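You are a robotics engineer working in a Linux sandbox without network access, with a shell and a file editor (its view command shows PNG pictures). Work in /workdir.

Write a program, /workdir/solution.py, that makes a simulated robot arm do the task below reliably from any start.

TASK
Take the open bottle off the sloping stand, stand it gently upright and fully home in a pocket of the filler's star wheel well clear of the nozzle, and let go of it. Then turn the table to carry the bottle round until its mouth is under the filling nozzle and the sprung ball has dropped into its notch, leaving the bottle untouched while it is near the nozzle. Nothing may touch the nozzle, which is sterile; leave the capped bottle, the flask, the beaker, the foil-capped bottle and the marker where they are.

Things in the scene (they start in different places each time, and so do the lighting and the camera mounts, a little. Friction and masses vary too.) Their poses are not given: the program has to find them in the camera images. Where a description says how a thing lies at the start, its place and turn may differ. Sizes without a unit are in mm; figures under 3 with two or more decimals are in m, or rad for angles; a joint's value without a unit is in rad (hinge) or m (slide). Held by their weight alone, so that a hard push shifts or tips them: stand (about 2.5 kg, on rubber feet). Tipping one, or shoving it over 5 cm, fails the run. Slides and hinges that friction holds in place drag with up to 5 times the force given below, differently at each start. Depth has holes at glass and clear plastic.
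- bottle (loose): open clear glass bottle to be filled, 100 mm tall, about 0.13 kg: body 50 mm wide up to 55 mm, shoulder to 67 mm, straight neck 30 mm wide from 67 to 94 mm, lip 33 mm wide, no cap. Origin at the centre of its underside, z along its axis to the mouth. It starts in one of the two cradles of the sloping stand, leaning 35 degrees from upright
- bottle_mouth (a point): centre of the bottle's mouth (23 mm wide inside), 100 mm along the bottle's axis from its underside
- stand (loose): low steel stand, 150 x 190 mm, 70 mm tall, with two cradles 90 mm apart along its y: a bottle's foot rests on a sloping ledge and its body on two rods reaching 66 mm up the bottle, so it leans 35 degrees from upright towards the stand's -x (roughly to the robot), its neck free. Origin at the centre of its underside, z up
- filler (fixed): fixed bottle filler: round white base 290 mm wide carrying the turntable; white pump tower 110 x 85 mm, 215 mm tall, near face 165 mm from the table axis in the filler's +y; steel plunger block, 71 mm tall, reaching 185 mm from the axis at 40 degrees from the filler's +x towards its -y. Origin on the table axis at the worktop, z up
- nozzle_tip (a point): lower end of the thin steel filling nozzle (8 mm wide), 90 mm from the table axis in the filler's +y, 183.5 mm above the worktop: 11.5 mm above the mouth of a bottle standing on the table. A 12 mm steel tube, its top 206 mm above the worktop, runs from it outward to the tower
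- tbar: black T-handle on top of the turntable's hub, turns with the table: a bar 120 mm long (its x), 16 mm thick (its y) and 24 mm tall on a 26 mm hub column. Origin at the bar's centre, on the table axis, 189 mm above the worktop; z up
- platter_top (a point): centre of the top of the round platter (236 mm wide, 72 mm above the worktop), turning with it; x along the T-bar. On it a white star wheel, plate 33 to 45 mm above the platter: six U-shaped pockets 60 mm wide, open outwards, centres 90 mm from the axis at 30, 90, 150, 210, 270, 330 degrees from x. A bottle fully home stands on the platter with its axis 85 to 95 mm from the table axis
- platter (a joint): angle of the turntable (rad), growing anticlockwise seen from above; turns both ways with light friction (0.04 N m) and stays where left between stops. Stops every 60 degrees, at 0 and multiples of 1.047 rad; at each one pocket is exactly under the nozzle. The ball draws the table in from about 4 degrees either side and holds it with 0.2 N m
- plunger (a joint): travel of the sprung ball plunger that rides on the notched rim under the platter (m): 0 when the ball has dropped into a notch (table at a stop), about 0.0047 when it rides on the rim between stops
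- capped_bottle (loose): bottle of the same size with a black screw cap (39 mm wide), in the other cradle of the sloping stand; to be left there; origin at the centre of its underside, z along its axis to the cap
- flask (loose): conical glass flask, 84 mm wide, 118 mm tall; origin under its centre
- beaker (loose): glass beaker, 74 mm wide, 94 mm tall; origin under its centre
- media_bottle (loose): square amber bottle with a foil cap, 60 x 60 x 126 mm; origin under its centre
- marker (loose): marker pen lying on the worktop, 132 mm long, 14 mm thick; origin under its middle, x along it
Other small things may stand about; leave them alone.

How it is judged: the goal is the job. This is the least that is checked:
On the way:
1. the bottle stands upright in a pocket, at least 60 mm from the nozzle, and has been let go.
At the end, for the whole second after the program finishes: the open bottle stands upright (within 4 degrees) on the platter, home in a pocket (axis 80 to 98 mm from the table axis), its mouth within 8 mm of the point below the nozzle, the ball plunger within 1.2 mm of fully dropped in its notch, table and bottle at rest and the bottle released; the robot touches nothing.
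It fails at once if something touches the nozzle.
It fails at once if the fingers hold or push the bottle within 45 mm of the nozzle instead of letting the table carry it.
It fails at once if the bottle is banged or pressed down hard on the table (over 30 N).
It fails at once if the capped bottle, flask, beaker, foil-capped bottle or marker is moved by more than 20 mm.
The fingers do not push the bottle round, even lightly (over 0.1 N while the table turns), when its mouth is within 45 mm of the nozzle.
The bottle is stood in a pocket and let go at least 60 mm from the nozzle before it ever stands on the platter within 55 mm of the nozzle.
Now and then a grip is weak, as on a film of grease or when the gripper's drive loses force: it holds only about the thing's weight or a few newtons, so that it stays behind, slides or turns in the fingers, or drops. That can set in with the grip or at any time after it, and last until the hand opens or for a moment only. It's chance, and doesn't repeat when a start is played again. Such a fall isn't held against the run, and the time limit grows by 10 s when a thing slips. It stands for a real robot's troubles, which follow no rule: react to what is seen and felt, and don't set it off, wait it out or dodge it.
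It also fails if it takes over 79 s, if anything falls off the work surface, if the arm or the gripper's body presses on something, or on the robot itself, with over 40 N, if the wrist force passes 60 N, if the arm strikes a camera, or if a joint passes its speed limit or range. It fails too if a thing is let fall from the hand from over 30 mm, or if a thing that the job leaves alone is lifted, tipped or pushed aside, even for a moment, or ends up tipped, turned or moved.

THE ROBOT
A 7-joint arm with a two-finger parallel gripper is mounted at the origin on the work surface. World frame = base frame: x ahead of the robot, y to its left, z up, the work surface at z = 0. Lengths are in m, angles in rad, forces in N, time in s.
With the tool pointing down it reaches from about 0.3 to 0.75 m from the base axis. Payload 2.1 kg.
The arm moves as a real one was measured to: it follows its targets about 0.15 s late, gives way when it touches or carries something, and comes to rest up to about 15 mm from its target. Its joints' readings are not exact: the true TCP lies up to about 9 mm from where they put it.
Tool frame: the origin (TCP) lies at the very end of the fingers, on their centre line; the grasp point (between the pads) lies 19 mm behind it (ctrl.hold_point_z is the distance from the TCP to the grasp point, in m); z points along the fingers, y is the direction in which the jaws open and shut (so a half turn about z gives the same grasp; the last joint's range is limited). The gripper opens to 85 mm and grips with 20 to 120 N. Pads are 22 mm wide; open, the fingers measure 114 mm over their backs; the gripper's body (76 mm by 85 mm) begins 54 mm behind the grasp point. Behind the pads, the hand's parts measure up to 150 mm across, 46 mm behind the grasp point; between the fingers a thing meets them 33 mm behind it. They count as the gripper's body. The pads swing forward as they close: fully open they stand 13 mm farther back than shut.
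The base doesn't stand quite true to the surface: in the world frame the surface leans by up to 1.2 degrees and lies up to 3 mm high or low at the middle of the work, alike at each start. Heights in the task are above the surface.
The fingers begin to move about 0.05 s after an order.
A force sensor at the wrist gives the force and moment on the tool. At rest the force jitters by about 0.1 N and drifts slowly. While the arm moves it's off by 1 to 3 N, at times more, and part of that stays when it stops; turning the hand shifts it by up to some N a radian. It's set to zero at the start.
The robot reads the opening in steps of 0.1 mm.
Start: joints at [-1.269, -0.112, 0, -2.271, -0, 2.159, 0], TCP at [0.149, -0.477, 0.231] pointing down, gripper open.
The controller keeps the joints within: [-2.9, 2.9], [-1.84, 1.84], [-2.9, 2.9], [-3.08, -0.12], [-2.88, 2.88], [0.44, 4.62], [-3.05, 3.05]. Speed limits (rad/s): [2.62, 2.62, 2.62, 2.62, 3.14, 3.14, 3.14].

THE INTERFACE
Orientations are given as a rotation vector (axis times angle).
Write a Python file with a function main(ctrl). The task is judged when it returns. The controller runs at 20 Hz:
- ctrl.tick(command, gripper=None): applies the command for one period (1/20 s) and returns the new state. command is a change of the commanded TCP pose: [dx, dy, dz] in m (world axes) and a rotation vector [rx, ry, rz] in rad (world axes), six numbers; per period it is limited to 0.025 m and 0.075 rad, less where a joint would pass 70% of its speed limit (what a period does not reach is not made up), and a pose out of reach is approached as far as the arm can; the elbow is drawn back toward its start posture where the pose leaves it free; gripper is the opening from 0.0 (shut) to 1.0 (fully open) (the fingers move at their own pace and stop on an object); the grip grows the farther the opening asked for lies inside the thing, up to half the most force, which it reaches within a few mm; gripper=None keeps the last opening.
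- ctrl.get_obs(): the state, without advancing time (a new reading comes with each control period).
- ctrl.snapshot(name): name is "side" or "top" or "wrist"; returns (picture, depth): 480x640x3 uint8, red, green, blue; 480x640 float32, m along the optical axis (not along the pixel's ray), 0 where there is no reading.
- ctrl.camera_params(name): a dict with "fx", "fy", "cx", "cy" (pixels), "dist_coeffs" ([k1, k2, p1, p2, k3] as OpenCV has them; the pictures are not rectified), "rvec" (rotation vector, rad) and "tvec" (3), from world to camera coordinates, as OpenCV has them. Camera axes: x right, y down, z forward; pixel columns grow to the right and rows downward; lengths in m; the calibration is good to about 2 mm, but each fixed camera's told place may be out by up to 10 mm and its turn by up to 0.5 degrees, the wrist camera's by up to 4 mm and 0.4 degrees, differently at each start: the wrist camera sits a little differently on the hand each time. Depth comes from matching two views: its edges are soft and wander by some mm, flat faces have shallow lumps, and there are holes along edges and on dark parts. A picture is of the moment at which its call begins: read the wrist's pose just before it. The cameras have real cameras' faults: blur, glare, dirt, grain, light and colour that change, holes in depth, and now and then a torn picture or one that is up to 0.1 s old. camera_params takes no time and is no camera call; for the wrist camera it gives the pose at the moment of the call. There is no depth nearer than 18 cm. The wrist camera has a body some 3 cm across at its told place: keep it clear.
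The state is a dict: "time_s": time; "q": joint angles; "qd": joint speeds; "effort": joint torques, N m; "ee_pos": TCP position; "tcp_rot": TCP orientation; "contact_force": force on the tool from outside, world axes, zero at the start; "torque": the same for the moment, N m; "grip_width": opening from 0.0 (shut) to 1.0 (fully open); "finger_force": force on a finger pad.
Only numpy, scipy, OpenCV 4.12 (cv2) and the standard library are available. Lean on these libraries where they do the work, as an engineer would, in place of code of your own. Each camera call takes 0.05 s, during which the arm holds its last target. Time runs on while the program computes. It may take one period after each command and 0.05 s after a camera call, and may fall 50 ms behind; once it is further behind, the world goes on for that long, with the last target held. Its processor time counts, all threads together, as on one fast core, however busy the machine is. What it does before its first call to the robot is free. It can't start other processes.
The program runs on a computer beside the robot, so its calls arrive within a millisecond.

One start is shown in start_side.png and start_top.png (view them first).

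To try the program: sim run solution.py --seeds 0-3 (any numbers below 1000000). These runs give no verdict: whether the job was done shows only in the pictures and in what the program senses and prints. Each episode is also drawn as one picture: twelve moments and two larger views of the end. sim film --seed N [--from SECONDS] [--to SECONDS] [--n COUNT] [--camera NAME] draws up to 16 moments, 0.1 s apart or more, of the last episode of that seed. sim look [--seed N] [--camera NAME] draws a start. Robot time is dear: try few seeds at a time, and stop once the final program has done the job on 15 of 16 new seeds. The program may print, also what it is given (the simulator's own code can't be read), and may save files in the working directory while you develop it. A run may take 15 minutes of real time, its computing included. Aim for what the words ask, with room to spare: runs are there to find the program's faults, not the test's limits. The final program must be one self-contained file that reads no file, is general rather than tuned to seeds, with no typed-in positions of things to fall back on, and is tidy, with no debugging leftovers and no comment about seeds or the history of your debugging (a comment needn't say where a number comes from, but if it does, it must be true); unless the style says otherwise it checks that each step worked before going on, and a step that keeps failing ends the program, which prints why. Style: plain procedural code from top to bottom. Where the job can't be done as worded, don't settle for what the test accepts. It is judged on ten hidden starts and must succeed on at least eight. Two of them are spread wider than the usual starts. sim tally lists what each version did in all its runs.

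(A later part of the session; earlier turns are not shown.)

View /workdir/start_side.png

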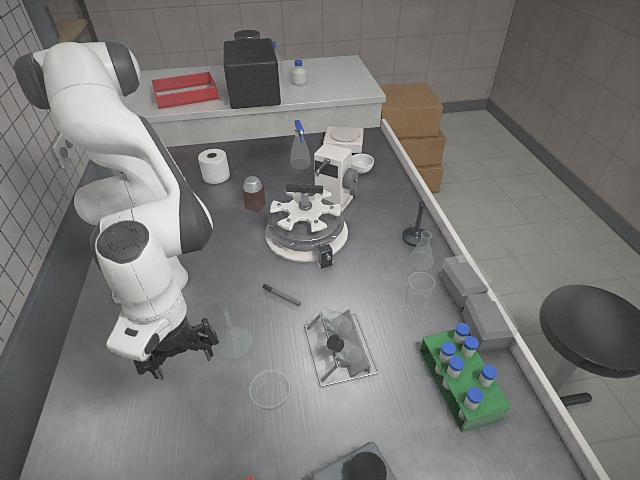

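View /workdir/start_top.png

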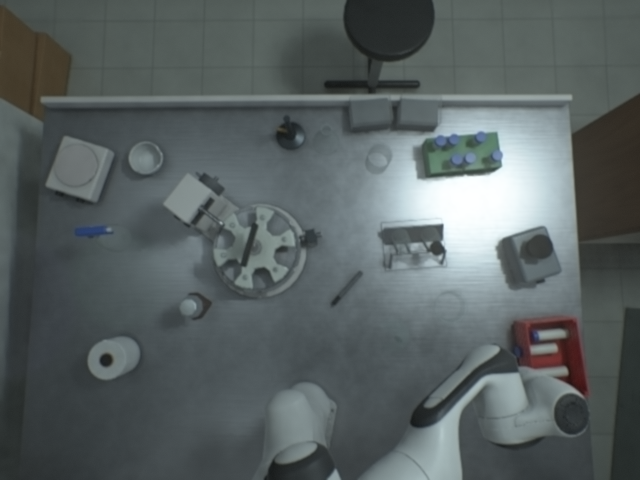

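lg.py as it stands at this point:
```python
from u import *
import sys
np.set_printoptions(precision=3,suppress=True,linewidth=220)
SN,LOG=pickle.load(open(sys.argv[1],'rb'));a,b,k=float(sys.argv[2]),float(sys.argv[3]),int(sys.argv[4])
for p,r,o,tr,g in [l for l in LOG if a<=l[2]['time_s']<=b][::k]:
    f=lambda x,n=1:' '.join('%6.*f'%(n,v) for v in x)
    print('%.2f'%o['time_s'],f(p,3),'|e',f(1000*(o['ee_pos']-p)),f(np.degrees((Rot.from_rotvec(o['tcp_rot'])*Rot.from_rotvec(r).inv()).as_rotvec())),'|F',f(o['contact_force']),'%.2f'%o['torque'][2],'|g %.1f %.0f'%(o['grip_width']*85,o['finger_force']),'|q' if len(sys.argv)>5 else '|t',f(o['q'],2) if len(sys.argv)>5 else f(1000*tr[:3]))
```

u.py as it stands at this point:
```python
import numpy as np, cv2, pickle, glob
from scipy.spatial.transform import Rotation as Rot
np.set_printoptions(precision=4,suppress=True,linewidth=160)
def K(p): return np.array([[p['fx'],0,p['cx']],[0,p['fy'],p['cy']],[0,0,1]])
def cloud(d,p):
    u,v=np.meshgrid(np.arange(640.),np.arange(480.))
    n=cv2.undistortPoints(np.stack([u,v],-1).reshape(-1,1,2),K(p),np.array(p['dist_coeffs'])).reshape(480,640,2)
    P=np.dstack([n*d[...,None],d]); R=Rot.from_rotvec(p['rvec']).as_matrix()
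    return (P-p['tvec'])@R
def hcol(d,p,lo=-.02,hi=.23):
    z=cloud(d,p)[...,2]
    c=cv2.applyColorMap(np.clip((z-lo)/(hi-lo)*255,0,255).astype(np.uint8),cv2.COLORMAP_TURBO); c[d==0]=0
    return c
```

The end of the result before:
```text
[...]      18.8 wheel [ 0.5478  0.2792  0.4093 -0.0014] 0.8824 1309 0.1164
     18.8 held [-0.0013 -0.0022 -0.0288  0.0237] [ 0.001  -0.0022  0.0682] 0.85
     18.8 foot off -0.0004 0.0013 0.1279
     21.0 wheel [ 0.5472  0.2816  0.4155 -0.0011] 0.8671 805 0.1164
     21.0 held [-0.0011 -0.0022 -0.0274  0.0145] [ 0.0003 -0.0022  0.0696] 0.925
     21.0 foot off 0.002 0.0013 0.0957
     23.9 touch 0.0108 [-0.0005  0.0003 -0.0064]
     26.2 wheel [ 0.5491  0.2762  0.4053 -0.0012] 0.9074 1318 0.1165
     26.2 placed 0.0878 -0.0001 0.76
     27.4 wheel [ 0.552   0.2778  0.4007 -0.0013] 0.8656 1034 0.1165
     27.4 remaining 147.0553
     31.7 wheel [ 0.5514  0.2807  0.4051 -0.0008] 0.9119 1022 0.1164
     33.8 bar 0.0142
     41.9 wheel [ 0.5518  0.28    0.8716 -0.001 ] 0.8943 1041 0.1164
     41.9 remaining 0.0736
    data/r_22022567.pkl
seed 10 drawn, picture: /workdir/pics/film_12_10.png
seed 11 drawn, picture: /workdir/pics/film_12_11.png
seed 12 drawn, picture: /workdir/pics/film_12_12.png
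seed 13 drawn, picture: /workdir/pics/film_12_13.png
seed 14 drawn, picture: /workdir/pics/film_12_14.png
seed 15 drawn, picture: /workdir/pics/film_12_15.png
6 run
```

```bash
cd /workdir; python3 lg.py data/r_22013721.pkl 18.6 20 1; python3 lg.py data/r_22016151.pkl 15.4 18 2;python3 lg.py data/r_22017180.pkl 15 21 3; python3 - <<'E'
from u import *
T=[]
for f,ts in [('22013721',[18.9]),('22016151',[16.4]),('22017180',[13.8,15.4,17.8,22.8]),('22017264',[16.4,18.4]),('22011556',[6.8])]:
  SN,LOG=pickle.load(open(f'data/r_{f}.pkl','rb'))
  for t0 in ts:
    t,n,im,d,p,o,sh=min(SN,key=lambda s:abs(s[0]-t0))
    I=im[...,::-1].copy()//4*3;I[d==0,2]=255
    I=cv2.resize(I[80:320,130:450],None,fx=2,fy=2,interpolation=0)
    cv2.putText(I,'%s %.1f'%(f,t),(5,20),0,.6,(0,255,0),2);T.append(I)
cv2.imwrite('m.png',np.vstack([np.hstack(T[i:i+3]) for i in range(0,len(T),3)]))
E
```

View /workdir/m.png

```text
18.64  0.539  0.118  0.207 |e    4.1    1.3   -1.2    0.3   -0.5   -0.2 |F   -0.1    0.1   -1.7 -0.00 |g 28.2 59 |t    2.6    4.0    2.4
18.69  0.539  0.118  0.207 |e    4.1    1.3   -1.2    0.3   -0.5   -0.2 |F    0.1    0.2   -1.5 0.00 |g 28.2 59 |t    2.0    3.8    2.5
18.74  0.539  0.118  0.207 |e    3.8    1.2   -1.1    0.3   -0.4   -0.2 |F   -0.0    0.3   -1.6 0.00 |g 28.2 59 |t    1.4    3.6    2.7
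18.79  0.539  0.118  0.207 |e    3.4    1.1   -1.1    0.2   -0.3   -0.2 |F   -0.3    0.3   -1.6 -0.01 |g 28.2 59 |t    0.9    3.4    2.9
18.84  0.539  0.118  0.207 |e    2.9    1.0   -1.0    0.2   -0.2   -0.2 |F   -0.1    0.2   -1.8 -0.00 |g 28.2 59 |t    0.4    3.2    3.0
18.89  0.539  0.118  0.207 |e    2.4    1.0   -0.9    0.2   -0.0   -0.2 |F   -0.1    0.3   -1.3 -0.00 |g 28.2 59 |t    0.4    3.2    3.0
18.94  0.539  0.118  0.207 |e    2.0    0.9   -0.8    0.2    0.1   -0.2 |F   -0.2    0.1   -1.3 -0.01 |g 28.2 59 |t    0.4    3.2    3.0
19.04  0.539  0.118  0.207 |e    1.6    0.9   -0.6    0.1    0.2   -0.2 |F   -0.1    0.2   -1.6 -0.01 |g 28.2 59 |t    0.4    3.2    3.0
19.09  0.539  0.118  0.207 |e    1.6    0.9   -0.6    0.1    0.2   -0.2 |F   -0.0    0.2   -1.3 -0.00 |g 28.2 59 |t    0.4    3.2    3.0
19.14  0.539  0.118  0.207 |e    1.5    0.9   -0.6    0.1    0.2   -0.2 |F   -0.1    0.3   -1.4 -0.01 |g 28.2 59 |t    0.4    3.2    3.0
19.19  0.539  0.118  0.207 |e    1.5    0.9   -0.6    0.1    0.2   -0.2 |F   -0.0    0.2   -1.5 -0.01 |g 28.2 59 |t    0.2    3.2    3.1
19.24  0.539  0.118  0.206 |e    1.5    0.9   -0.2    0.1    0.3   -0.1 |F   -0.2    0.2   -1.3 -0.00 |g 28.2 59 |t    0.1    3.1    3.1
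19.29  0.539  0.118  0.205 |e    1.4    0.8    0.9    0.1    0.3   -0.1 |F   -0.2    0.4   -1.4 -0.02 |g 28.2 59 |t   -0.0    3.0    3.2
19.34  0.539  0.118  0.203 |e    1.4    0.7    2.7    0.1    0.3   -0.1 |F   -0.1    0.3   -1.1 -0.00 |g 28.2 59 |t   -0.1    3.0    3.2
19.39  0.539  0.118  0.201 |e    1.2    0.5    4.9    0.0    0.3   -0.1 |F    0.2    0.2   -0.9 -0.01 |g 28.2 59 |t   -0.2    2.9    3.3
19.44  0.539  0.118  0.198 |e    0.9    0.4    7.0    0.0    0.4   -0.1 |F    0.1    0.4   -0.7 -0.01 |g 28.2 59 |t   -0.4    2.8    3.2
19.49  0.539  0.118  0.194 |e    0.4    0.3    8.8   -0.0    0.6   -0.1 |F    0.1    0.2   -0.3 -0.00 |g 28.2 59 |t   -0.4    2.8    3.1
19.54  0.539  0.118  0.191 |e   -0.3    0.2   10.1   -0.0    0.8   -0.1 |F   -0.2    0.2   -0.4 -0.00 |g 28.2 59 |t   -0.5    2.8    2.9
19.59  0.540  0.118  0.187 |e   -1.3    0.0   10.7   -0.1    1.1   -0.1 |F   -0.1    0.9   -0.7 -0.01 |g 28.2 59 |t   -0.5    2.7    2.6
19.64  0.540  0.118  0.184 |e   -2.7   -0.2   10.5   -0.2    1.5   -0.1 |F   -0.1    0.3   -0.7 -0.02 |g 28.2 59 |t   -0.4    2.7    2.4
19.69  0.540  0.118  0.180 |e   -2.4   -0.3   11.9   -0.2    1.6   -0.1 |F   -2.8   -0.3   13.3 0.07 |g 28.2 61 |t   -0.2    2.7    2.1
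19.74  0.540  0.119  0.177 |e   -2.5   -0.5   14.2   -0.2    1.6   -0.1 |F    1.9    0.2    1.9 -0.02 |g 28.2 60 |t   -0.2    2.7    2.1
15.43  0.636  0.073  0.208 |e    1.3    1.0   -1.8    0.2    0.3    0.1 |F    0.1   -0.0   -1.3 -0.00 |g 28.0 60 |t   -5.5   -1.5    0.1
15.53  0.636  0.073  0.208 |e    1.3    0.8   -1.8    0.1    0.3    0.1 |F    0.2    0.1   -1.2 -0.01 |g 28.0 60 |t   -5.9   -1.8    0.6
15.63  0.636  0.073  0.208 |e    1.4    0.5   -1.7    0.0    0.3    0.0 |F    0.2    0.2   -1.5 0.00 |g 28.0 60 |t   -6.3   -2.0    1.2
15.73  0.636  0.073  0.208 |e    1.4    0.2   -1.3   -0.0    0.3   -0.0 |F   -0.0    0.1   -1.5 -0.00 |g 28.0 60 |t   -6.7   -2.1    1.7
15.83  0.636  0.073  0.208 |e    1.0   -0.1   -0.7   -0.1    0.2   -0.1 |F   -0.0    0.1   -1.3 0.01 |g 28.0 60 |t   -7.1   -2.2    2.0
15.93  0.636  0.073  0.208 |e    0.1   -0.3   -0.1   -0.1    0.2   -0.1 |F   -0.2   -0.0   -1.5 -0.00 |g 28.0 60 |t   -7.4   -2.1    2.2
16.03  0.636  0.073  0.208 |e   -0.8   -0.4    0.4   -0.1    0.2   -0.1 |F   -0.2    0.1   -1.4 0.00 |g 28.0 60 |t   -7.4   -2.0    2.1
16.13  0.636  0.073  0.208 |e   -1.7   -0.5    0.7   -0.1    0.2   -0.1 |F   -0.1   -0.0   -1.5 -0.01 |g 28.0 60 |t   -7.0   -1.9    2.0
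16.23  0.636  0.073  0.208 |e   -2.3   -0.5    0.7   -0.1    0.3   -0.1 |F    0.1   -0.1   -1.3 0.00 |g 28.0 60 |t   -6.5   -1.8    1.8
16.33  0.636  0.073  0.208 |e   -2.5   -0.6    0.5   -0.1    0.3   -0.1 |F    0.1   -0.0   -1.6 0.00 |g 28.0 60 |t   -5.8   -1.6    1.6
16.43  0.636  0.073  0.208 |e   -2.6   -0.6    0.4   -0.1    0.3   -0.1 |F    0.2   -0.1   -1.5 -0.01 |g 28.0 60 |t   -5.8   -1.6    1.6
16.58  0.636  0.073  0.208 |e   -2.6   -0.6    0.4   -0.1    0.3   -0.1 |F    0.1   -0.0   -1.6 -0.00 |g 28.0 60 |t   -5.8   -1.6    1.6
16.68  0.636  0.073  0.208 |e   -2.6   -0.6    0.4   -0.1    0.3   -0.1 |F    0.1   -0.1   -1.5 0.01 |g 28.0 60 |t   -5.6   -1.5    1.5
16.78  0.636  0.073  0.207 |e   -2.6   -0.6    1.9   -0.2    0.3    0.0 |F    0.1   -0.1   -1.4 -0.00 |g 28.0 60 |t   -5.1   -1.5    1.5
16.88  0.636  0.073  0.203 |e   -2.7   -0.8    5.2   -0.2    0.2    0.0 |F    0.2   -0.4   -0.7 0.00 |g 28.0 60 |t   -4.7   -1.4    1.4
16.98  0.636  0.073  0.196 |e   -3.4   -1.1    8.5   -0.2    0.2    0.0 |F    0.2    0.1   -0.9 -0.00 |g 28.0 60 |t   -4.3   -1.3    1.2
17.08  0.636  0.073  0.189 |e   -4.9   -1.4   10.5   -0.2    0.1    0.1 |F   -0.2   -0.0   -1.1 0.00 |g 28.0 60 |t   -3.7   -1.1    0.8
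17.18  0.636  0.074  0.182 |e   -4.5   -1.7   15.4   -0.2   -0.1    0.1 |F   -2.7   -1.2   11.1 -0.00 |g 28.0 62 |t   -3.3   -1.0    0.6
15.00  0.507 -0.016  0.203 |e    0.7   -1.2    1.9    0.2    0.2    0.2 |F    0.2    0.0   -1.3 0.00 |g 28.4 60 |t   -1.4   -0.4    2.0
15.15  0.507 -0.015  0.202 |e   -0.4   -0.0    0.2    0.1    0.0    0.1 |F    0.1    0.1   -1.0 0.00 |g 28.4 59 |t   -1.3   -0.4    2.0
15.30  0.507 -0.015  0.202 |e   -0.5    0.0    0.5    0.0   -0.1    0.0 |F    0.4   -0.1   -0.7 0.01 |g 28.4 60 |t   -1.2   -0.4    2.0
15.62  0.507 -0.015  0.202 |e   -0.4   -0.1    1.0   -0.0   -0.2    0.0 |F    0.3    0.0   -0.9 0.01 |g 28.4 60 |t   -1.2   -0.4    2.0
15.77  0.507 -0.015  0.202 |e   -0.4   -0.0    1.0   -0.0   -0.2    0.0 |F    0.4   -0.2   -1.0 0.01 |g 28.4 60 |t   -1.2   -0.4    1.9
15.92  0.507 -0.015  0.199 |e    1.7   -1.9    2.9    1.0    1.0   -0.2 |F    0.6   -0.8   -0.7 -0.00 |g 28.4 60 |t   -1.3   -0.3    1.7
16.07  0.507 -0.016  0.190 |e   -1.2    2.5    6.0    0.0    0.3   -0.1 |F    0.2    0.8   -0.4 0.01 |g 28.4 60 |t   -1.5   -0.1    1.8
16.22  0.508 -0.017  0.179 |e   -3.1    2.9   10.3   -0.2   -0.2   -0.0 |F    1.3    1.0    1.1 0.02 |g 28.4 60 |t   -1.0   -0.6    1.7
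16.37  0.508 -0.018  0.169 |e   -2.3    3.6   13.0   -0.2   -0.9    0.1 |F    2.1    1.2    0.3 0.04 |g 28.4 60 |t   -0.4   -1.2    0.6
16.52  0.508 -0.019  0.164 |e   -1.3    2.7    7.6   -0.1   -0.9    0.0 |F    1.7    0.9    0.1 0.03 |g 28.4 60 |t    0.1   -1.9   -0.9
16.67  0.508 -0.019  0.164 |e   -0.3    1.6    0.9   -0.0   -0.7   -0.1 |F    1.7    1.2   -0.6 0.04 |g 28.4 60 |t    0.1   -1.9   -0.9
16.82  0.508 -0.019  0.164 |e   -0.2    1.4   -0.0   -0.0   -0.7   -0.1 |F    1.5    1.1   -1.0 0.02 |g 28.4 60 |t    0.1   -2.3   -0.9
16.97  0.508 -0.019  0.164 |e   -0.2    1.3   -0.0   -0.0   -0.7   -0.1 |F    1.9    1.6   -0.7 0.03 |g 28.4 59 |t    0.2   -2.9   -0.9
17.12  0.508 -0.019  0.164 |e   -0.1    1.2    0.1   -0.0   -0.7   -0.1 |F    1.4    1.8   -1.2 0.02 |g 28.4 59 |t    0.3   -3.5   -0.9
17.27  0.508 -0.019  0.164 |e    0.6    0.1    0.2   -0.0   -0.8   -0.2 |F    0.6    0.7   -1.0 0.01 |g 28.4 59 |t    0.3   -3.9   -1.0
17.42  0.508 -0.019  0.164 |e    1.5   -1.5   -0.2   -0.0   -0.7   -0.4 |F    0.8    0.2   -0.8 0.01 |g 28.4 59 |t   -0.1   -3.7   -1.0
17.57  0.508 -0.019  0.164 |e    1.9   -1.6   -0.5   -0.0   -0.3   -0.4 |F    1.2    0.2   -1.1 0.02 |g 28.4 59 |t   -0.9   -3.0   -0.8
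17.72  0.508 -0.019  0.164 |e    1.9   -1.1   -0.6   -0.1    0.1   -0.3 |F    1.3    0.1   -1.1 0.02 |g 28.4 59 |t   -1.8   -2.3   -0.6
18.05  0.508 -0.019  0.164 |e    1.6   -0.2   -0.5   -0.1    0.3   -0.2 |F    1.3    0.4   -1.0 0.02 |g 28.4 59 |t   -1.8   -2.3   -0.6
18.20  0.508 -0.019  0.164 |e    1.6   -0.2   -0.5   -0.1    0.3   -0.2 |F    1.4    0.3   -1.1 0.03 |g 28.4 59 |t   -1.9   -2.3   -0.6
18.35  0.508 -0.018  0.157 |e    1.7   -0.9    5.9   -0.2    0.3   -0.7 |F    1.9    0.4    0.0 0.03 |g 28.4 59 |t   -2.3   -2.2   -0.4
18.50  0.507 -0.017  0.150 |e    0.8    0.0    8.7   -0.2    0.7   -0.5 |F    4.8    1.5    0.9 0.06 |g 28.4 60 |t   -2.5   -2.2   -0.6
18.65  0.507 -0.017  0.150 |e    0.1    1.7    3.9   -0.1    1.1   -0.3 |F    4.2    2.0    0.6 0.06 |g 28.4 60 |t   -2.5   -2.2   -0.6
18.80  0.507 -0.017  0.150 |e    0.2    1.6    3.2   -0.1    1.1   -0.4 |F    3.5    2.6    0.5 0.03 |g 28.4 60 |t   -2.6   -3.0   -2.1
18.95  0.507 -0.017  0.150 |e    0.5    1.2    2.8   -0.1    1.0   -0.4 |F    2.8    2.6    0.5 0.01 |g 28.4 60 |t   -2.7   -3.6   -3.6
19.10  0.507 -0.017  0.150 |e    0.9   -0.3    0.4   -0.1    0.5   -0.3 |F    2.7    2.3    0.2 0.03 |g 28.4 59 |t   -3.0   -4.0   -4.5
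19.25  0.507 -0.017  0.150 |e    1.3   -1.2   -2.0   -0.0   -0.1   -0.0 |F    0.8    0.9    5.0 0.02 |g 28.4 60 |t   -3.5   -3.7   -4.2
19.40  0.507 -0.017  0.150 |e    1.3   -1.3   -2.0   -0.0   -0.1    0.1 |F    1.8    1.8    1.6 0.01 |g 28.4 60 |t   -4.1   -3.1   -3.3
19.55  0.507 -0.017  0.150 |e    1.3   -1.2   -1.9   -0.0   -0.2    0.2 |F    1.7    1.3    1.3 0.02 |g 28.4 60 |t   -4.7   -2.5   -2.5
19.70  0.507 -0.017  0.150 |e    1.2   -1.0   -1.9   -0.0   -0.2    0.2 |F    2.0    1.0    0.4 0.03 |g 28.4 60 |t   -5.0   -2.2   -1.9
19.85  0.507 -0.017  0.150 |e    1.2   -1.0   -1.8   -0.0   -0.2    0.2 |F    2.1    0.9    0.3 0.03 |g 28.4 60 |t   -5.0   -2.2   -1.9
20.00  0.507 -0.017  0.150 |e    1.2   -1.0   -1.8   -0.0   -0.2    0.2 |F    2.0    0.9    0.2 0.04 |g 28.4 60 |t   -5.2   -2.0   -1.9
20.15  0.507 -0.017  0.148 |e    1.1   -1.0   -0.1   -0.0   -0.2    0.2 |F    2.3    0.7    1.2 0.03 |g 28.4 60 |t   -5.5   -1.8   -1.9
20.30  0.507 -0.017  0.146 |e    1.1   -0.9    1.7   -0.0   -0.1    0.2 |F    2.6    0.7    2.3 0.03 |g 28.4 60 |t   -5.8   -1.6   -1.9
20.45  0.507 -0.017  0.145 |e    0.2   -0.9    2.1   -0.0   -0.0    0.2 |F    0.9   -0.0    1.0 0.01 |g 34.3 0 |t   -5.9   -1.5   -1.9
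20.60  0.507 -0.017  0.145 |e   -4.8   -1.5   -2.0   -0.0    0.5    0.1 |F   -0.1   -0.2   -0.1 -0.01 |g 56.3 0 |t   -5.9   -1.5   -1.9
20.75  0.507 -0.017  0.145 |e   -5.2   -1.5   -2.3   -0.0    0.6    0.1 |F    0.3    0.0    0.2 0.00 |g 77.3 0 |t   -5.9   -1.5   -1.9
20.90  0.507 -0.017  0.145 |e   -5.2   -1.4   -2.3   -0.0    0.6    0.1 |F    0.0   -0.0    0.4 -0.00 |g 85.0 0 |t   -5.9   -1.5   -1.9
```

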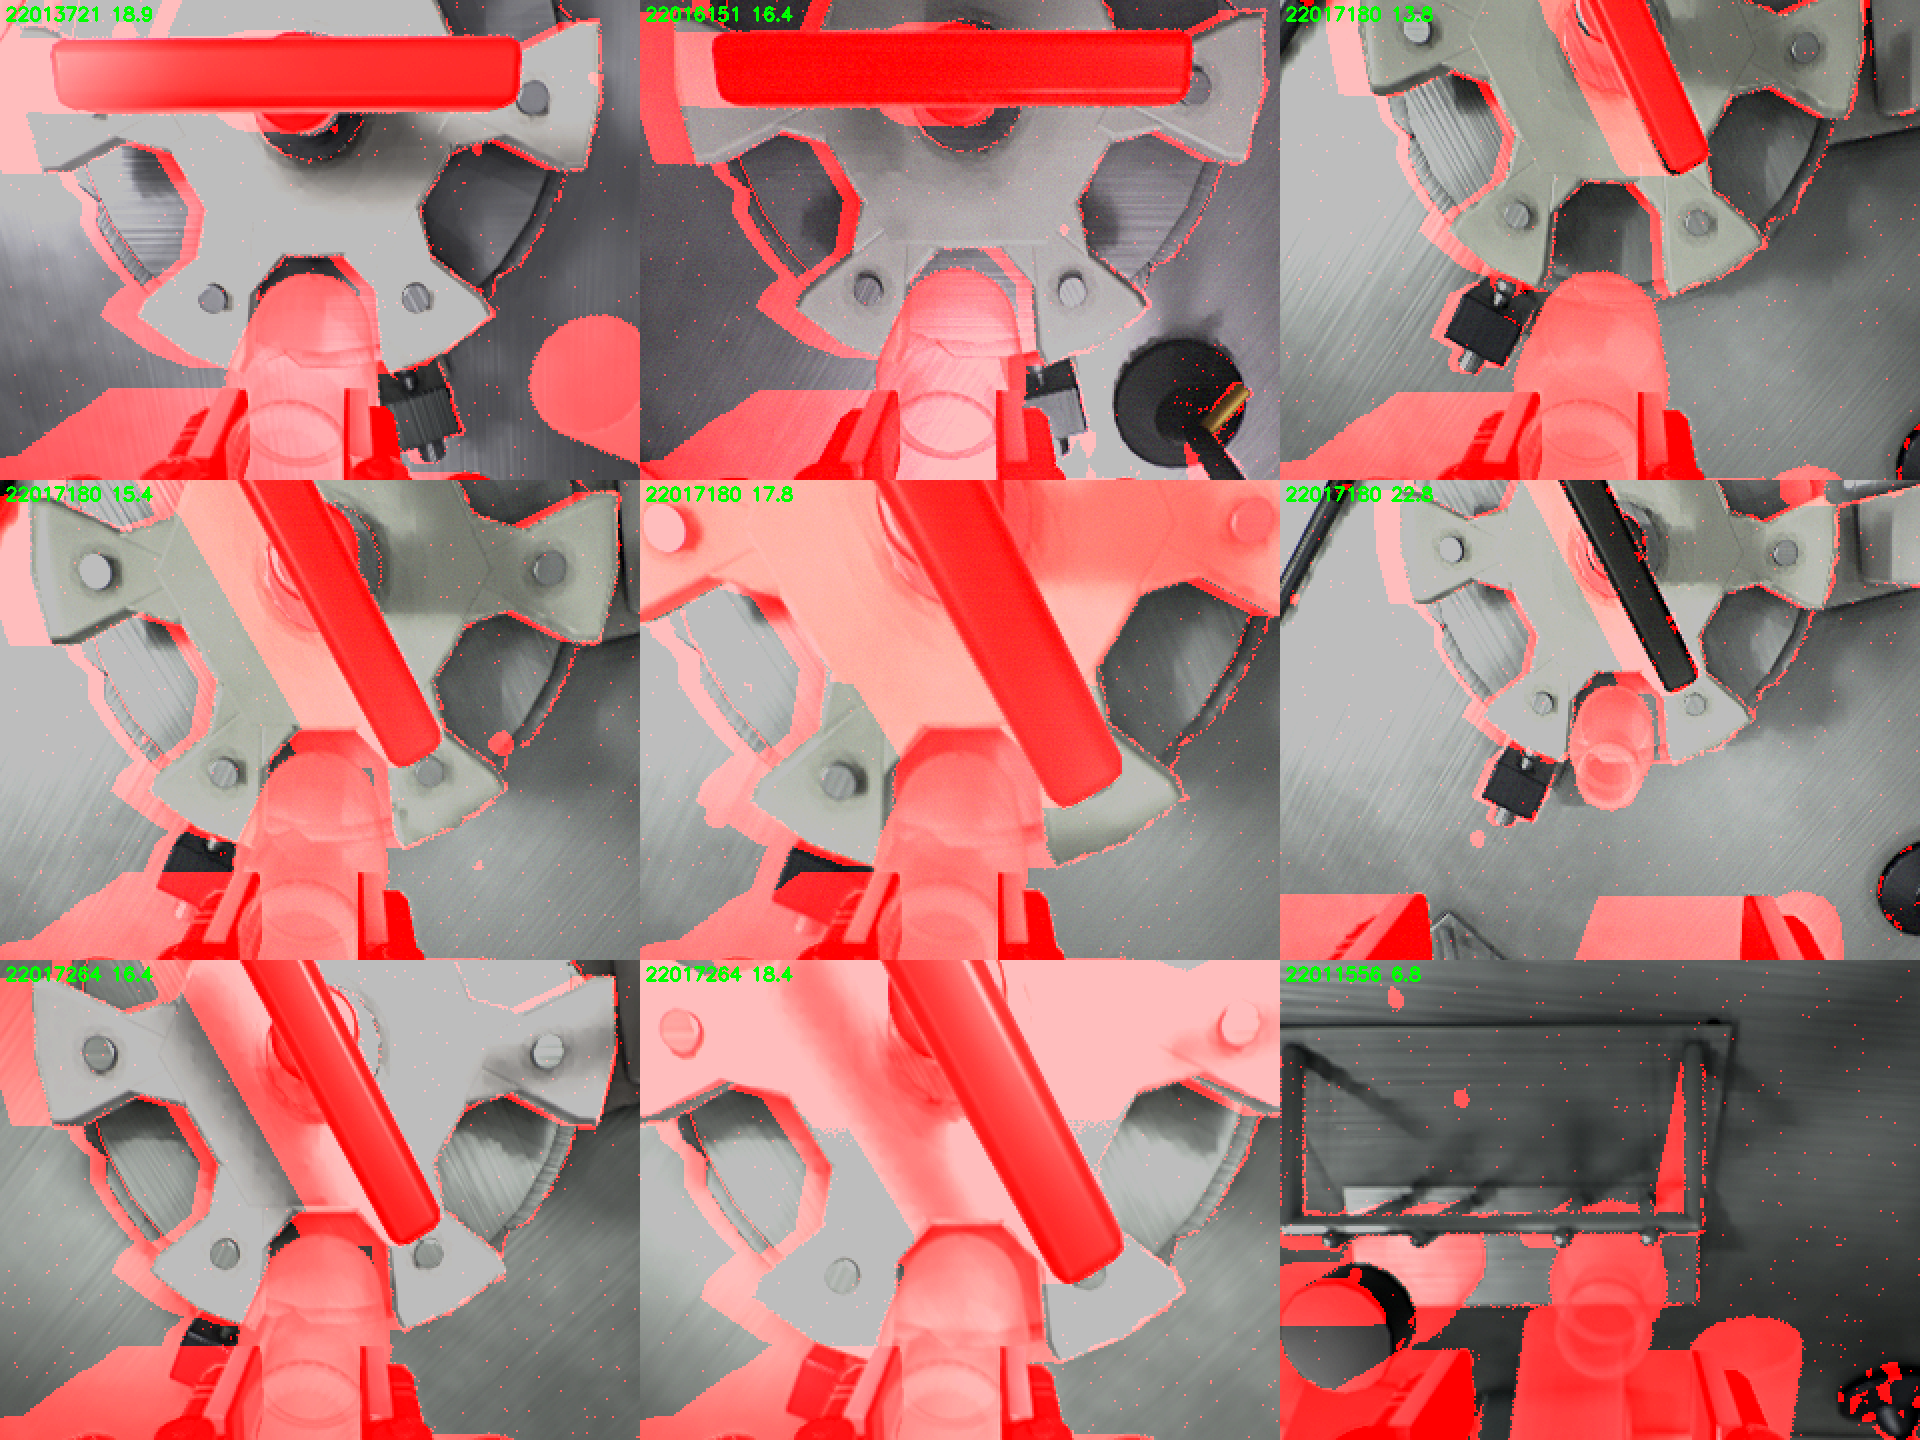

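```bash
cd /workdir; cat > idn.py <<'E'
from u import *
from scipy.optimize import least_squares
DH=[(0,.333,0),(0,0,-1),(0,.316,1),(.0825,0,1),(-.0825,.384,-1),(0,0,1),(.088,0,1)]
def jac(q,tcp):
    T=np.eye(4);Z=[];O=[]
    for (a,d,al),t in zip(DH,q):
        A=np.eye(4);A[:3,:3]=Rot.from_euler('XZ',[al*np.pi/2,t]).as_matrix();A[:3,3]=[a,-np.sin(al*np.pi/2)*d,np.cos(al*np.pi/2)*d];T=T@A;Z.append(T[:3,2]);O.append(T[:3,3])
    Z=np.array(Z);return np.vstack([np.cross(Z,tcp-np.array(O)).T,Z.T]),T
if __name__=='__main__':
 for f in ['22001237','22017264','22022567','22017180']:
  SN,LOG=pickle.load(open(f'data/r_{f}.pkl','rb'))
  E=[];J=[];V=[];A=[]
  for i in range(3,len(LOG)-2):
    o=LOG[i][2];p,r=LOG[i+1][:2];tr=LOG[i][3]
    if abs(LOG[i+1][2]['time_s']-LOG[i-1][2]['time_s']-.1)>.005 or o['time_s']>31 or np.linalg.norm(o['contact_force'])>3:continue
    E.append(np.r_[p+tr[:3]-o['ee_pos'],(Rot.from_rotvec(tr[3:])*Rot.from_rotvec(r)*Rot.from_rotvec(o['tcp_rot']).inv()).as_rotvec()])
    j,T=jac(o['q'],o['ee_pos']);J.append(j);V.append(o['qd']);A.append((LOG[i+1][2]['qd']-LOG[i-1][2]['qd'])/.1)
  print(T[:3,:3].T@(o['ee_pos']-T[:3,3]))
  E,J,V,A=map(np.array,(E,J,V,A));W=np.array([1,1,1,.25,.25,.25])
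  S=np.zeros_like(V)
  for i in range(1,len(V)): S[i]=np.where(abs(V[i])>.008,np.sign(V[i]),S[i-1]*.9)
  for mode in(0,1):
    Kq=np.diag([40,30,50,25,35,25,10.]);Kx=np.diag([750,750,750,15,15,15.])
    G=J if mode==0 else J@np.linalg.inv(J.transpose(0,2,1)@Kx@J+Kq)
    X=np.concatenate([G*S[:,None],J*V[:,None],G*A[:,None],G],2)*W[:,None];y=E*W
    m=(abs(V)>.008).sum(1)>=6
    c=least_squares(lambda c:(X[m]@c-y[m]).ravel(),np.zeros(28),loss='soft_l1',f_scale=.002).x
    print(f,mode,m.sum(),'res',np.median(abs(X[m]@c-y[m]),0)*1000);print(c.reshape(4,7))
 SN,LOG=pickle.load(open(f'data/r_22016151.pkl','rb'))
 for l in LOG[::3]:
    if 13<l[2]['time_s']<17.3:print(round(l[2]['time_s'],2),l[2]['q'],l[2]['qd'])
E
python3 idn.py
```

```text
[ 0.0018 -0.0029  0.2097]
22001237 0 186 res [2.699  1.5961 1.0849 1.3877 2.5528 1.8837]
[[ 0.0121  0.0022  0.0034  0.004   0.0095  0.0237  0.019 ]
 [ 0.0889  0.1773  0.1441  0.1775  0.1783  0.1722  0.1786]
 [ 0.0121  0.0098  0.0053  0.0058  0.0054  0.005   0.0084]
 [ 0.021  -0.006  -0.0264 -0.0041 -0.0031  0.0018  0.0056]]
22001237 1 186 res [1.928  1.3021 1.6199 1.1268 1.1636 1.6421]
[[ 0.2187  2.2258 -1.3702  1.4396  0.5772  1.3521  0.4543]
 [ 0.1327  0.1159  0.145   0.1243  0.1801  0.1377  0.1776]
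 [ 1.0101  1.7498 -0.3898  0.5531  0.1359  0.0406  0.1145]
 [ 1.1152 -1.4734 -3.3882  0.6086 -0.2824  0.0726  0.0867]]
[ 0.0013 -0.001   0.1652]
22017264 0 159 res [2.9358 0.9506 1.1766 1.2267 1.7457 1.3241]
[[ 0.0014  0.0062  0.0025  0.0074  0.0156  0.0174  0.0185]
 [ 0.1212  0.1758  0.1409  0.1718  0.1743  0.1771  0.1774]
 [ 0.0064  0.012   0.0008  0.0071  0.002   0.0062  0.0044]
 [ 0.0268 -0.0122 -0.0303 -0.0097  0.0096  0.0024 -0.003 ]]
22017264 1 159 res [1.1713 1.5423 1.4432 1.0104 1.0031 1.5783]
[[ 0.0212  2.5249 -0.9605  1.2111  1.0116  1.3131  0.4618]
 [ 0.1262  0.1166  0.1368  0.1252  0.1784  0.1334  0.1767]
 [ 1.061   1.5331 -1.829   0.7719 -0.0266  0.0515  0.0167]
 [ 1.8268 -0.9428 -4.3067  0.342   0.7206 -0.1624 -0.0984]]
[ 0.0017 -0.0042  0.2109]
22022567 0 151 res [3.2879 1.1777 0.8942 1.3218 2.2474 1.1407]
[[ 0.0051  0.0028  0.0053  0.0056  0.0106  0.022   0.0196]
 [ 0.0986  0.1824  0.1347  0.1749  0.1816  0.1755  0.18  ]
 [ 0.0067  0.0084  0.0008  0.0034  0.0014  0.0028  0.0037]
 [ 0.0205 -0.0056 -0.0218 -0.0025  0.0006 -0.0005  0.0029]]
22022567 1 151 res [1.581  1.1651 1.3133 1.2173 1.3059 1.4248]
[[ 0.2337  2.3324  0.6108  1.3242  0.6991  1.197   0.435 ]
 [ 0.1271  0.1154  0.1321  0.1241  0.1796  0.1358  0.1811]
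 [ 1.0901  1.6996 -1.1755  0.4818  0.055   0.0458  0.0596]
 [ 1.6672 -1.1911 -4.4441  0.43    0.135   0.0717 -0.0086]]
[ 0.0008 -0.0038  0.1673]
22017180 0 184 res [3.5903 2.1072 1.5666 0.9878 2.6694 1.6989]
[[ 0.0062  0.0047 -0.0002  0.0064  0.0137  0.0222  0.0213]
 [ 0.1149  0.1614  0.1556  0.1626  0.173   0.1638  0.1779]
 [ 0.0129  0.0114  0.0053  0.0061  0.0019  0.0049  0.0047]
 [ 0.0102 -0.008  -0.01   -0.0092 -0.0062  0.0077  0.0095]]
22017180 1 184 res [1.7368 1.9386 1.2915 0.8105 1.5869 1.4249]
[[ 0.3777  1.7866 -0.5933  1.7061  0.8114  1.3966  0.4431]
 [ 0.1203  0.1126  0.1288  0.1177  0.1725  0.1304  0.1774]
 [ 0.8757  1.4626 -0.4244  0.7923 -0.0985 -0.0085  0.0276]
 [-0.0735 -0.4247 -0.4674 -0.1525 -0.1815  0.0519  0.0342]]
13.13 [-0.106   0.1862 -0.0617 -1.9011  0.0779  2.1324  0.2741] [ 0.3386  0.0308  0.1769  0.055  -0.0649 -0.002   1.3365]
13.28 [-0.0546  0.1984 -0.038  -1.8836  0.0688  2.1324  0.4734] [ 0.3366  0.1351  0.1422  0.1752 -0.0609 -0.0022  1.2989]
13.43 [-0.0057  0.2246 -0.0207 -1.8512  0.0602  2.1324  0.658 ] [ 0.3053  0.2038  0.0942  0.2475 -0.0533  0.0003  1.1449]
13.58 [ 0.0361  0.2562 -0.0104 -1.8129  0.0529  2.1324  0.8115] [ 0.2405  0.2071  0.0484  0.2553 -0.0418  0.0007  0.8856]
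13.73 [ 0.0658  0.2837 -0.0063 -1.7788  0.0478  2.1324  0.9206] [ 0.1474  0.153   0.012   0.1921 -0.0267  0.0014  0.5575]
13.88 [ 0.0794  0.3005 -0.0059 -1.757   0.045   2.1289  0.9766] [ 0.0254  0.068  -0.0017  0.0936 -0.0102 -0.0345  0.192 ]
14.03 [ 0.0796  0.3048 -0.0063 -1.7502  0.0445  2.1249  0.9895] [-0.0021  0.0005  0.0023  0.0122 -0.0009 -0.0174  0.0335]
14.23 [ 0.0796  0.3048 -0.0063 -1.7491  0.0444  2.1231  0.9928] [ 0.0003  0.0008 -0.0009 -0.0003  0.002   0.      0.0063]
14.38 [ 0.0796  0.3048 -0.0063 -1.7491  0.0435  2.123   0.9933] [ 0.0009 -0.0003  0.0036 -0.001  -0.0729  0.0006  0.0074]
14.53 [ 0.0824  0.3048 -0.0063 -1.7491  0.021   2.1226  1.0029] [ 0.0369  0.0032  0.003   0.0004 -0.1062 -0.0207  0.0897]
14.68 [ 0.0904  0.3073 -0.0062 -1.7491  0.0084  2.1145  1.0187] [ 0.0685  0.0348  0.0017  0.0011 -0.0745 -0.0595  0.1223]
14.83 [ 0.1025  0.3135 -0.0059 -1.7519 -0.0017  2.1093  1.0384] [ 0.0838  0.0343  0.0064 -0.0608 -0.0613  0.0028  0.1358]
14.98 [ 0.1143  0.3156 -0.0046 -1.7656 -0.0099  2.1093  1.0579] [ 0.0679  0.0007  0.0092 -0.1    -0.0459  0.0011  0.1182]
15.13 [ 0.1226  0.3156 -0.004  -1.778  -0.0157  2.1093  1.0723] [ 0.0383  0.0001  0.0005 -0.0582 -0.0297  0.001   0.0725]
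15.28 [ 0.1252  0.3156 -0.004  -1.7825 -0.019   2.1093  1.0786] [-0.0007  0.0006 -0.0011 -0.0028 -0.0097  0.0001  0.0122]
15.43 [ 0.1252  0.3156 -0.004  -1.7825 -0.0196  2.1093  1.0793] [ 0.0018  0.0006 -0.0004  0.0002 -0.0031 -0.0037  0.0041]
15.58 [ 0.1252  0.3156 -0.004  -1.7825 -0.0214  2.1093  1.081 ] [-0.001  -0.002  -0.0007  0.0001 -0.0189  0.0012  0.0192]
15.73 [ 0.1252  0.3146 -0.004  -1.7828 -0.024   2.1093  1.0834] [ 0.     -0.0172 -0.     -0.0088 -0.0132 -0.0004  0.0115]
15.88 [ 0.1252  0.3107 -0.004  -1.7861 -0.0253  2.1093  1.0845] [ 0.0017 -0.0346  0.0008 -0.032  -0.0048  0.0014  0.0023]
16.03 [ 0.1252  0.3056 -0.004  -1.7913 -0.0254  2.1093  1.0845] [-0.0005 -0.0301 -0.0004 -0.0344 -0.0002  0.0005 -0.0007]
16.18 [ 0.1252  0.3023 -0.004  -1.7953 -0.0254  2.1093  1.0845] [-0.0009 -0.0119 -0.001  -0.0197  0.0007 -0.0001 -0.0005]
16.33 [ 0.1252  0.3016 -0.004  -1.7968 -0.0254  2.1093  1.0845] [ 0.0003 -0.0002  0.0003 -0.0043  0.0017  0.0015 -0.0005]
16.53 [ 0.1252  0.3016 -0.004  -1.797  -0.0254  2.1093  1.0845] [-0.0027  0.0003  0.001   0.0015 -0.0002 -0.0011 -0.0012]
16.68 [ 0.1252  0.3016 -0.004  -1.797  -0.0254  2.1093  1.0845] [-0.0002 -0.0003 -0.0007  0.0019  0.0011 -0.0003  0.0011]
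16.83 [ 0.1252  0.3016 -0.004  -1.7981 -0.0254  2.1111  1.0845] [-0.0007 -0.0005 -0.0009 -0.0259  0.0003  0.0395 -0.0011]
16.98 [ 0.1252  0.3016 -0.004  -1.8085 -0.0254  2.1232  1.0845] [-0.002  -0.0004  0.0021 -0.1165 -0.0004  0.1279 -0.0006]
17.13 [ 0.1253  0.3032 -0.004  -1.8271 -0.0257  2.1479  1.0845] [-0.0039 -0.0096 -0.0016 -0.0146 -0.021   0.0448  0.002 ]
```

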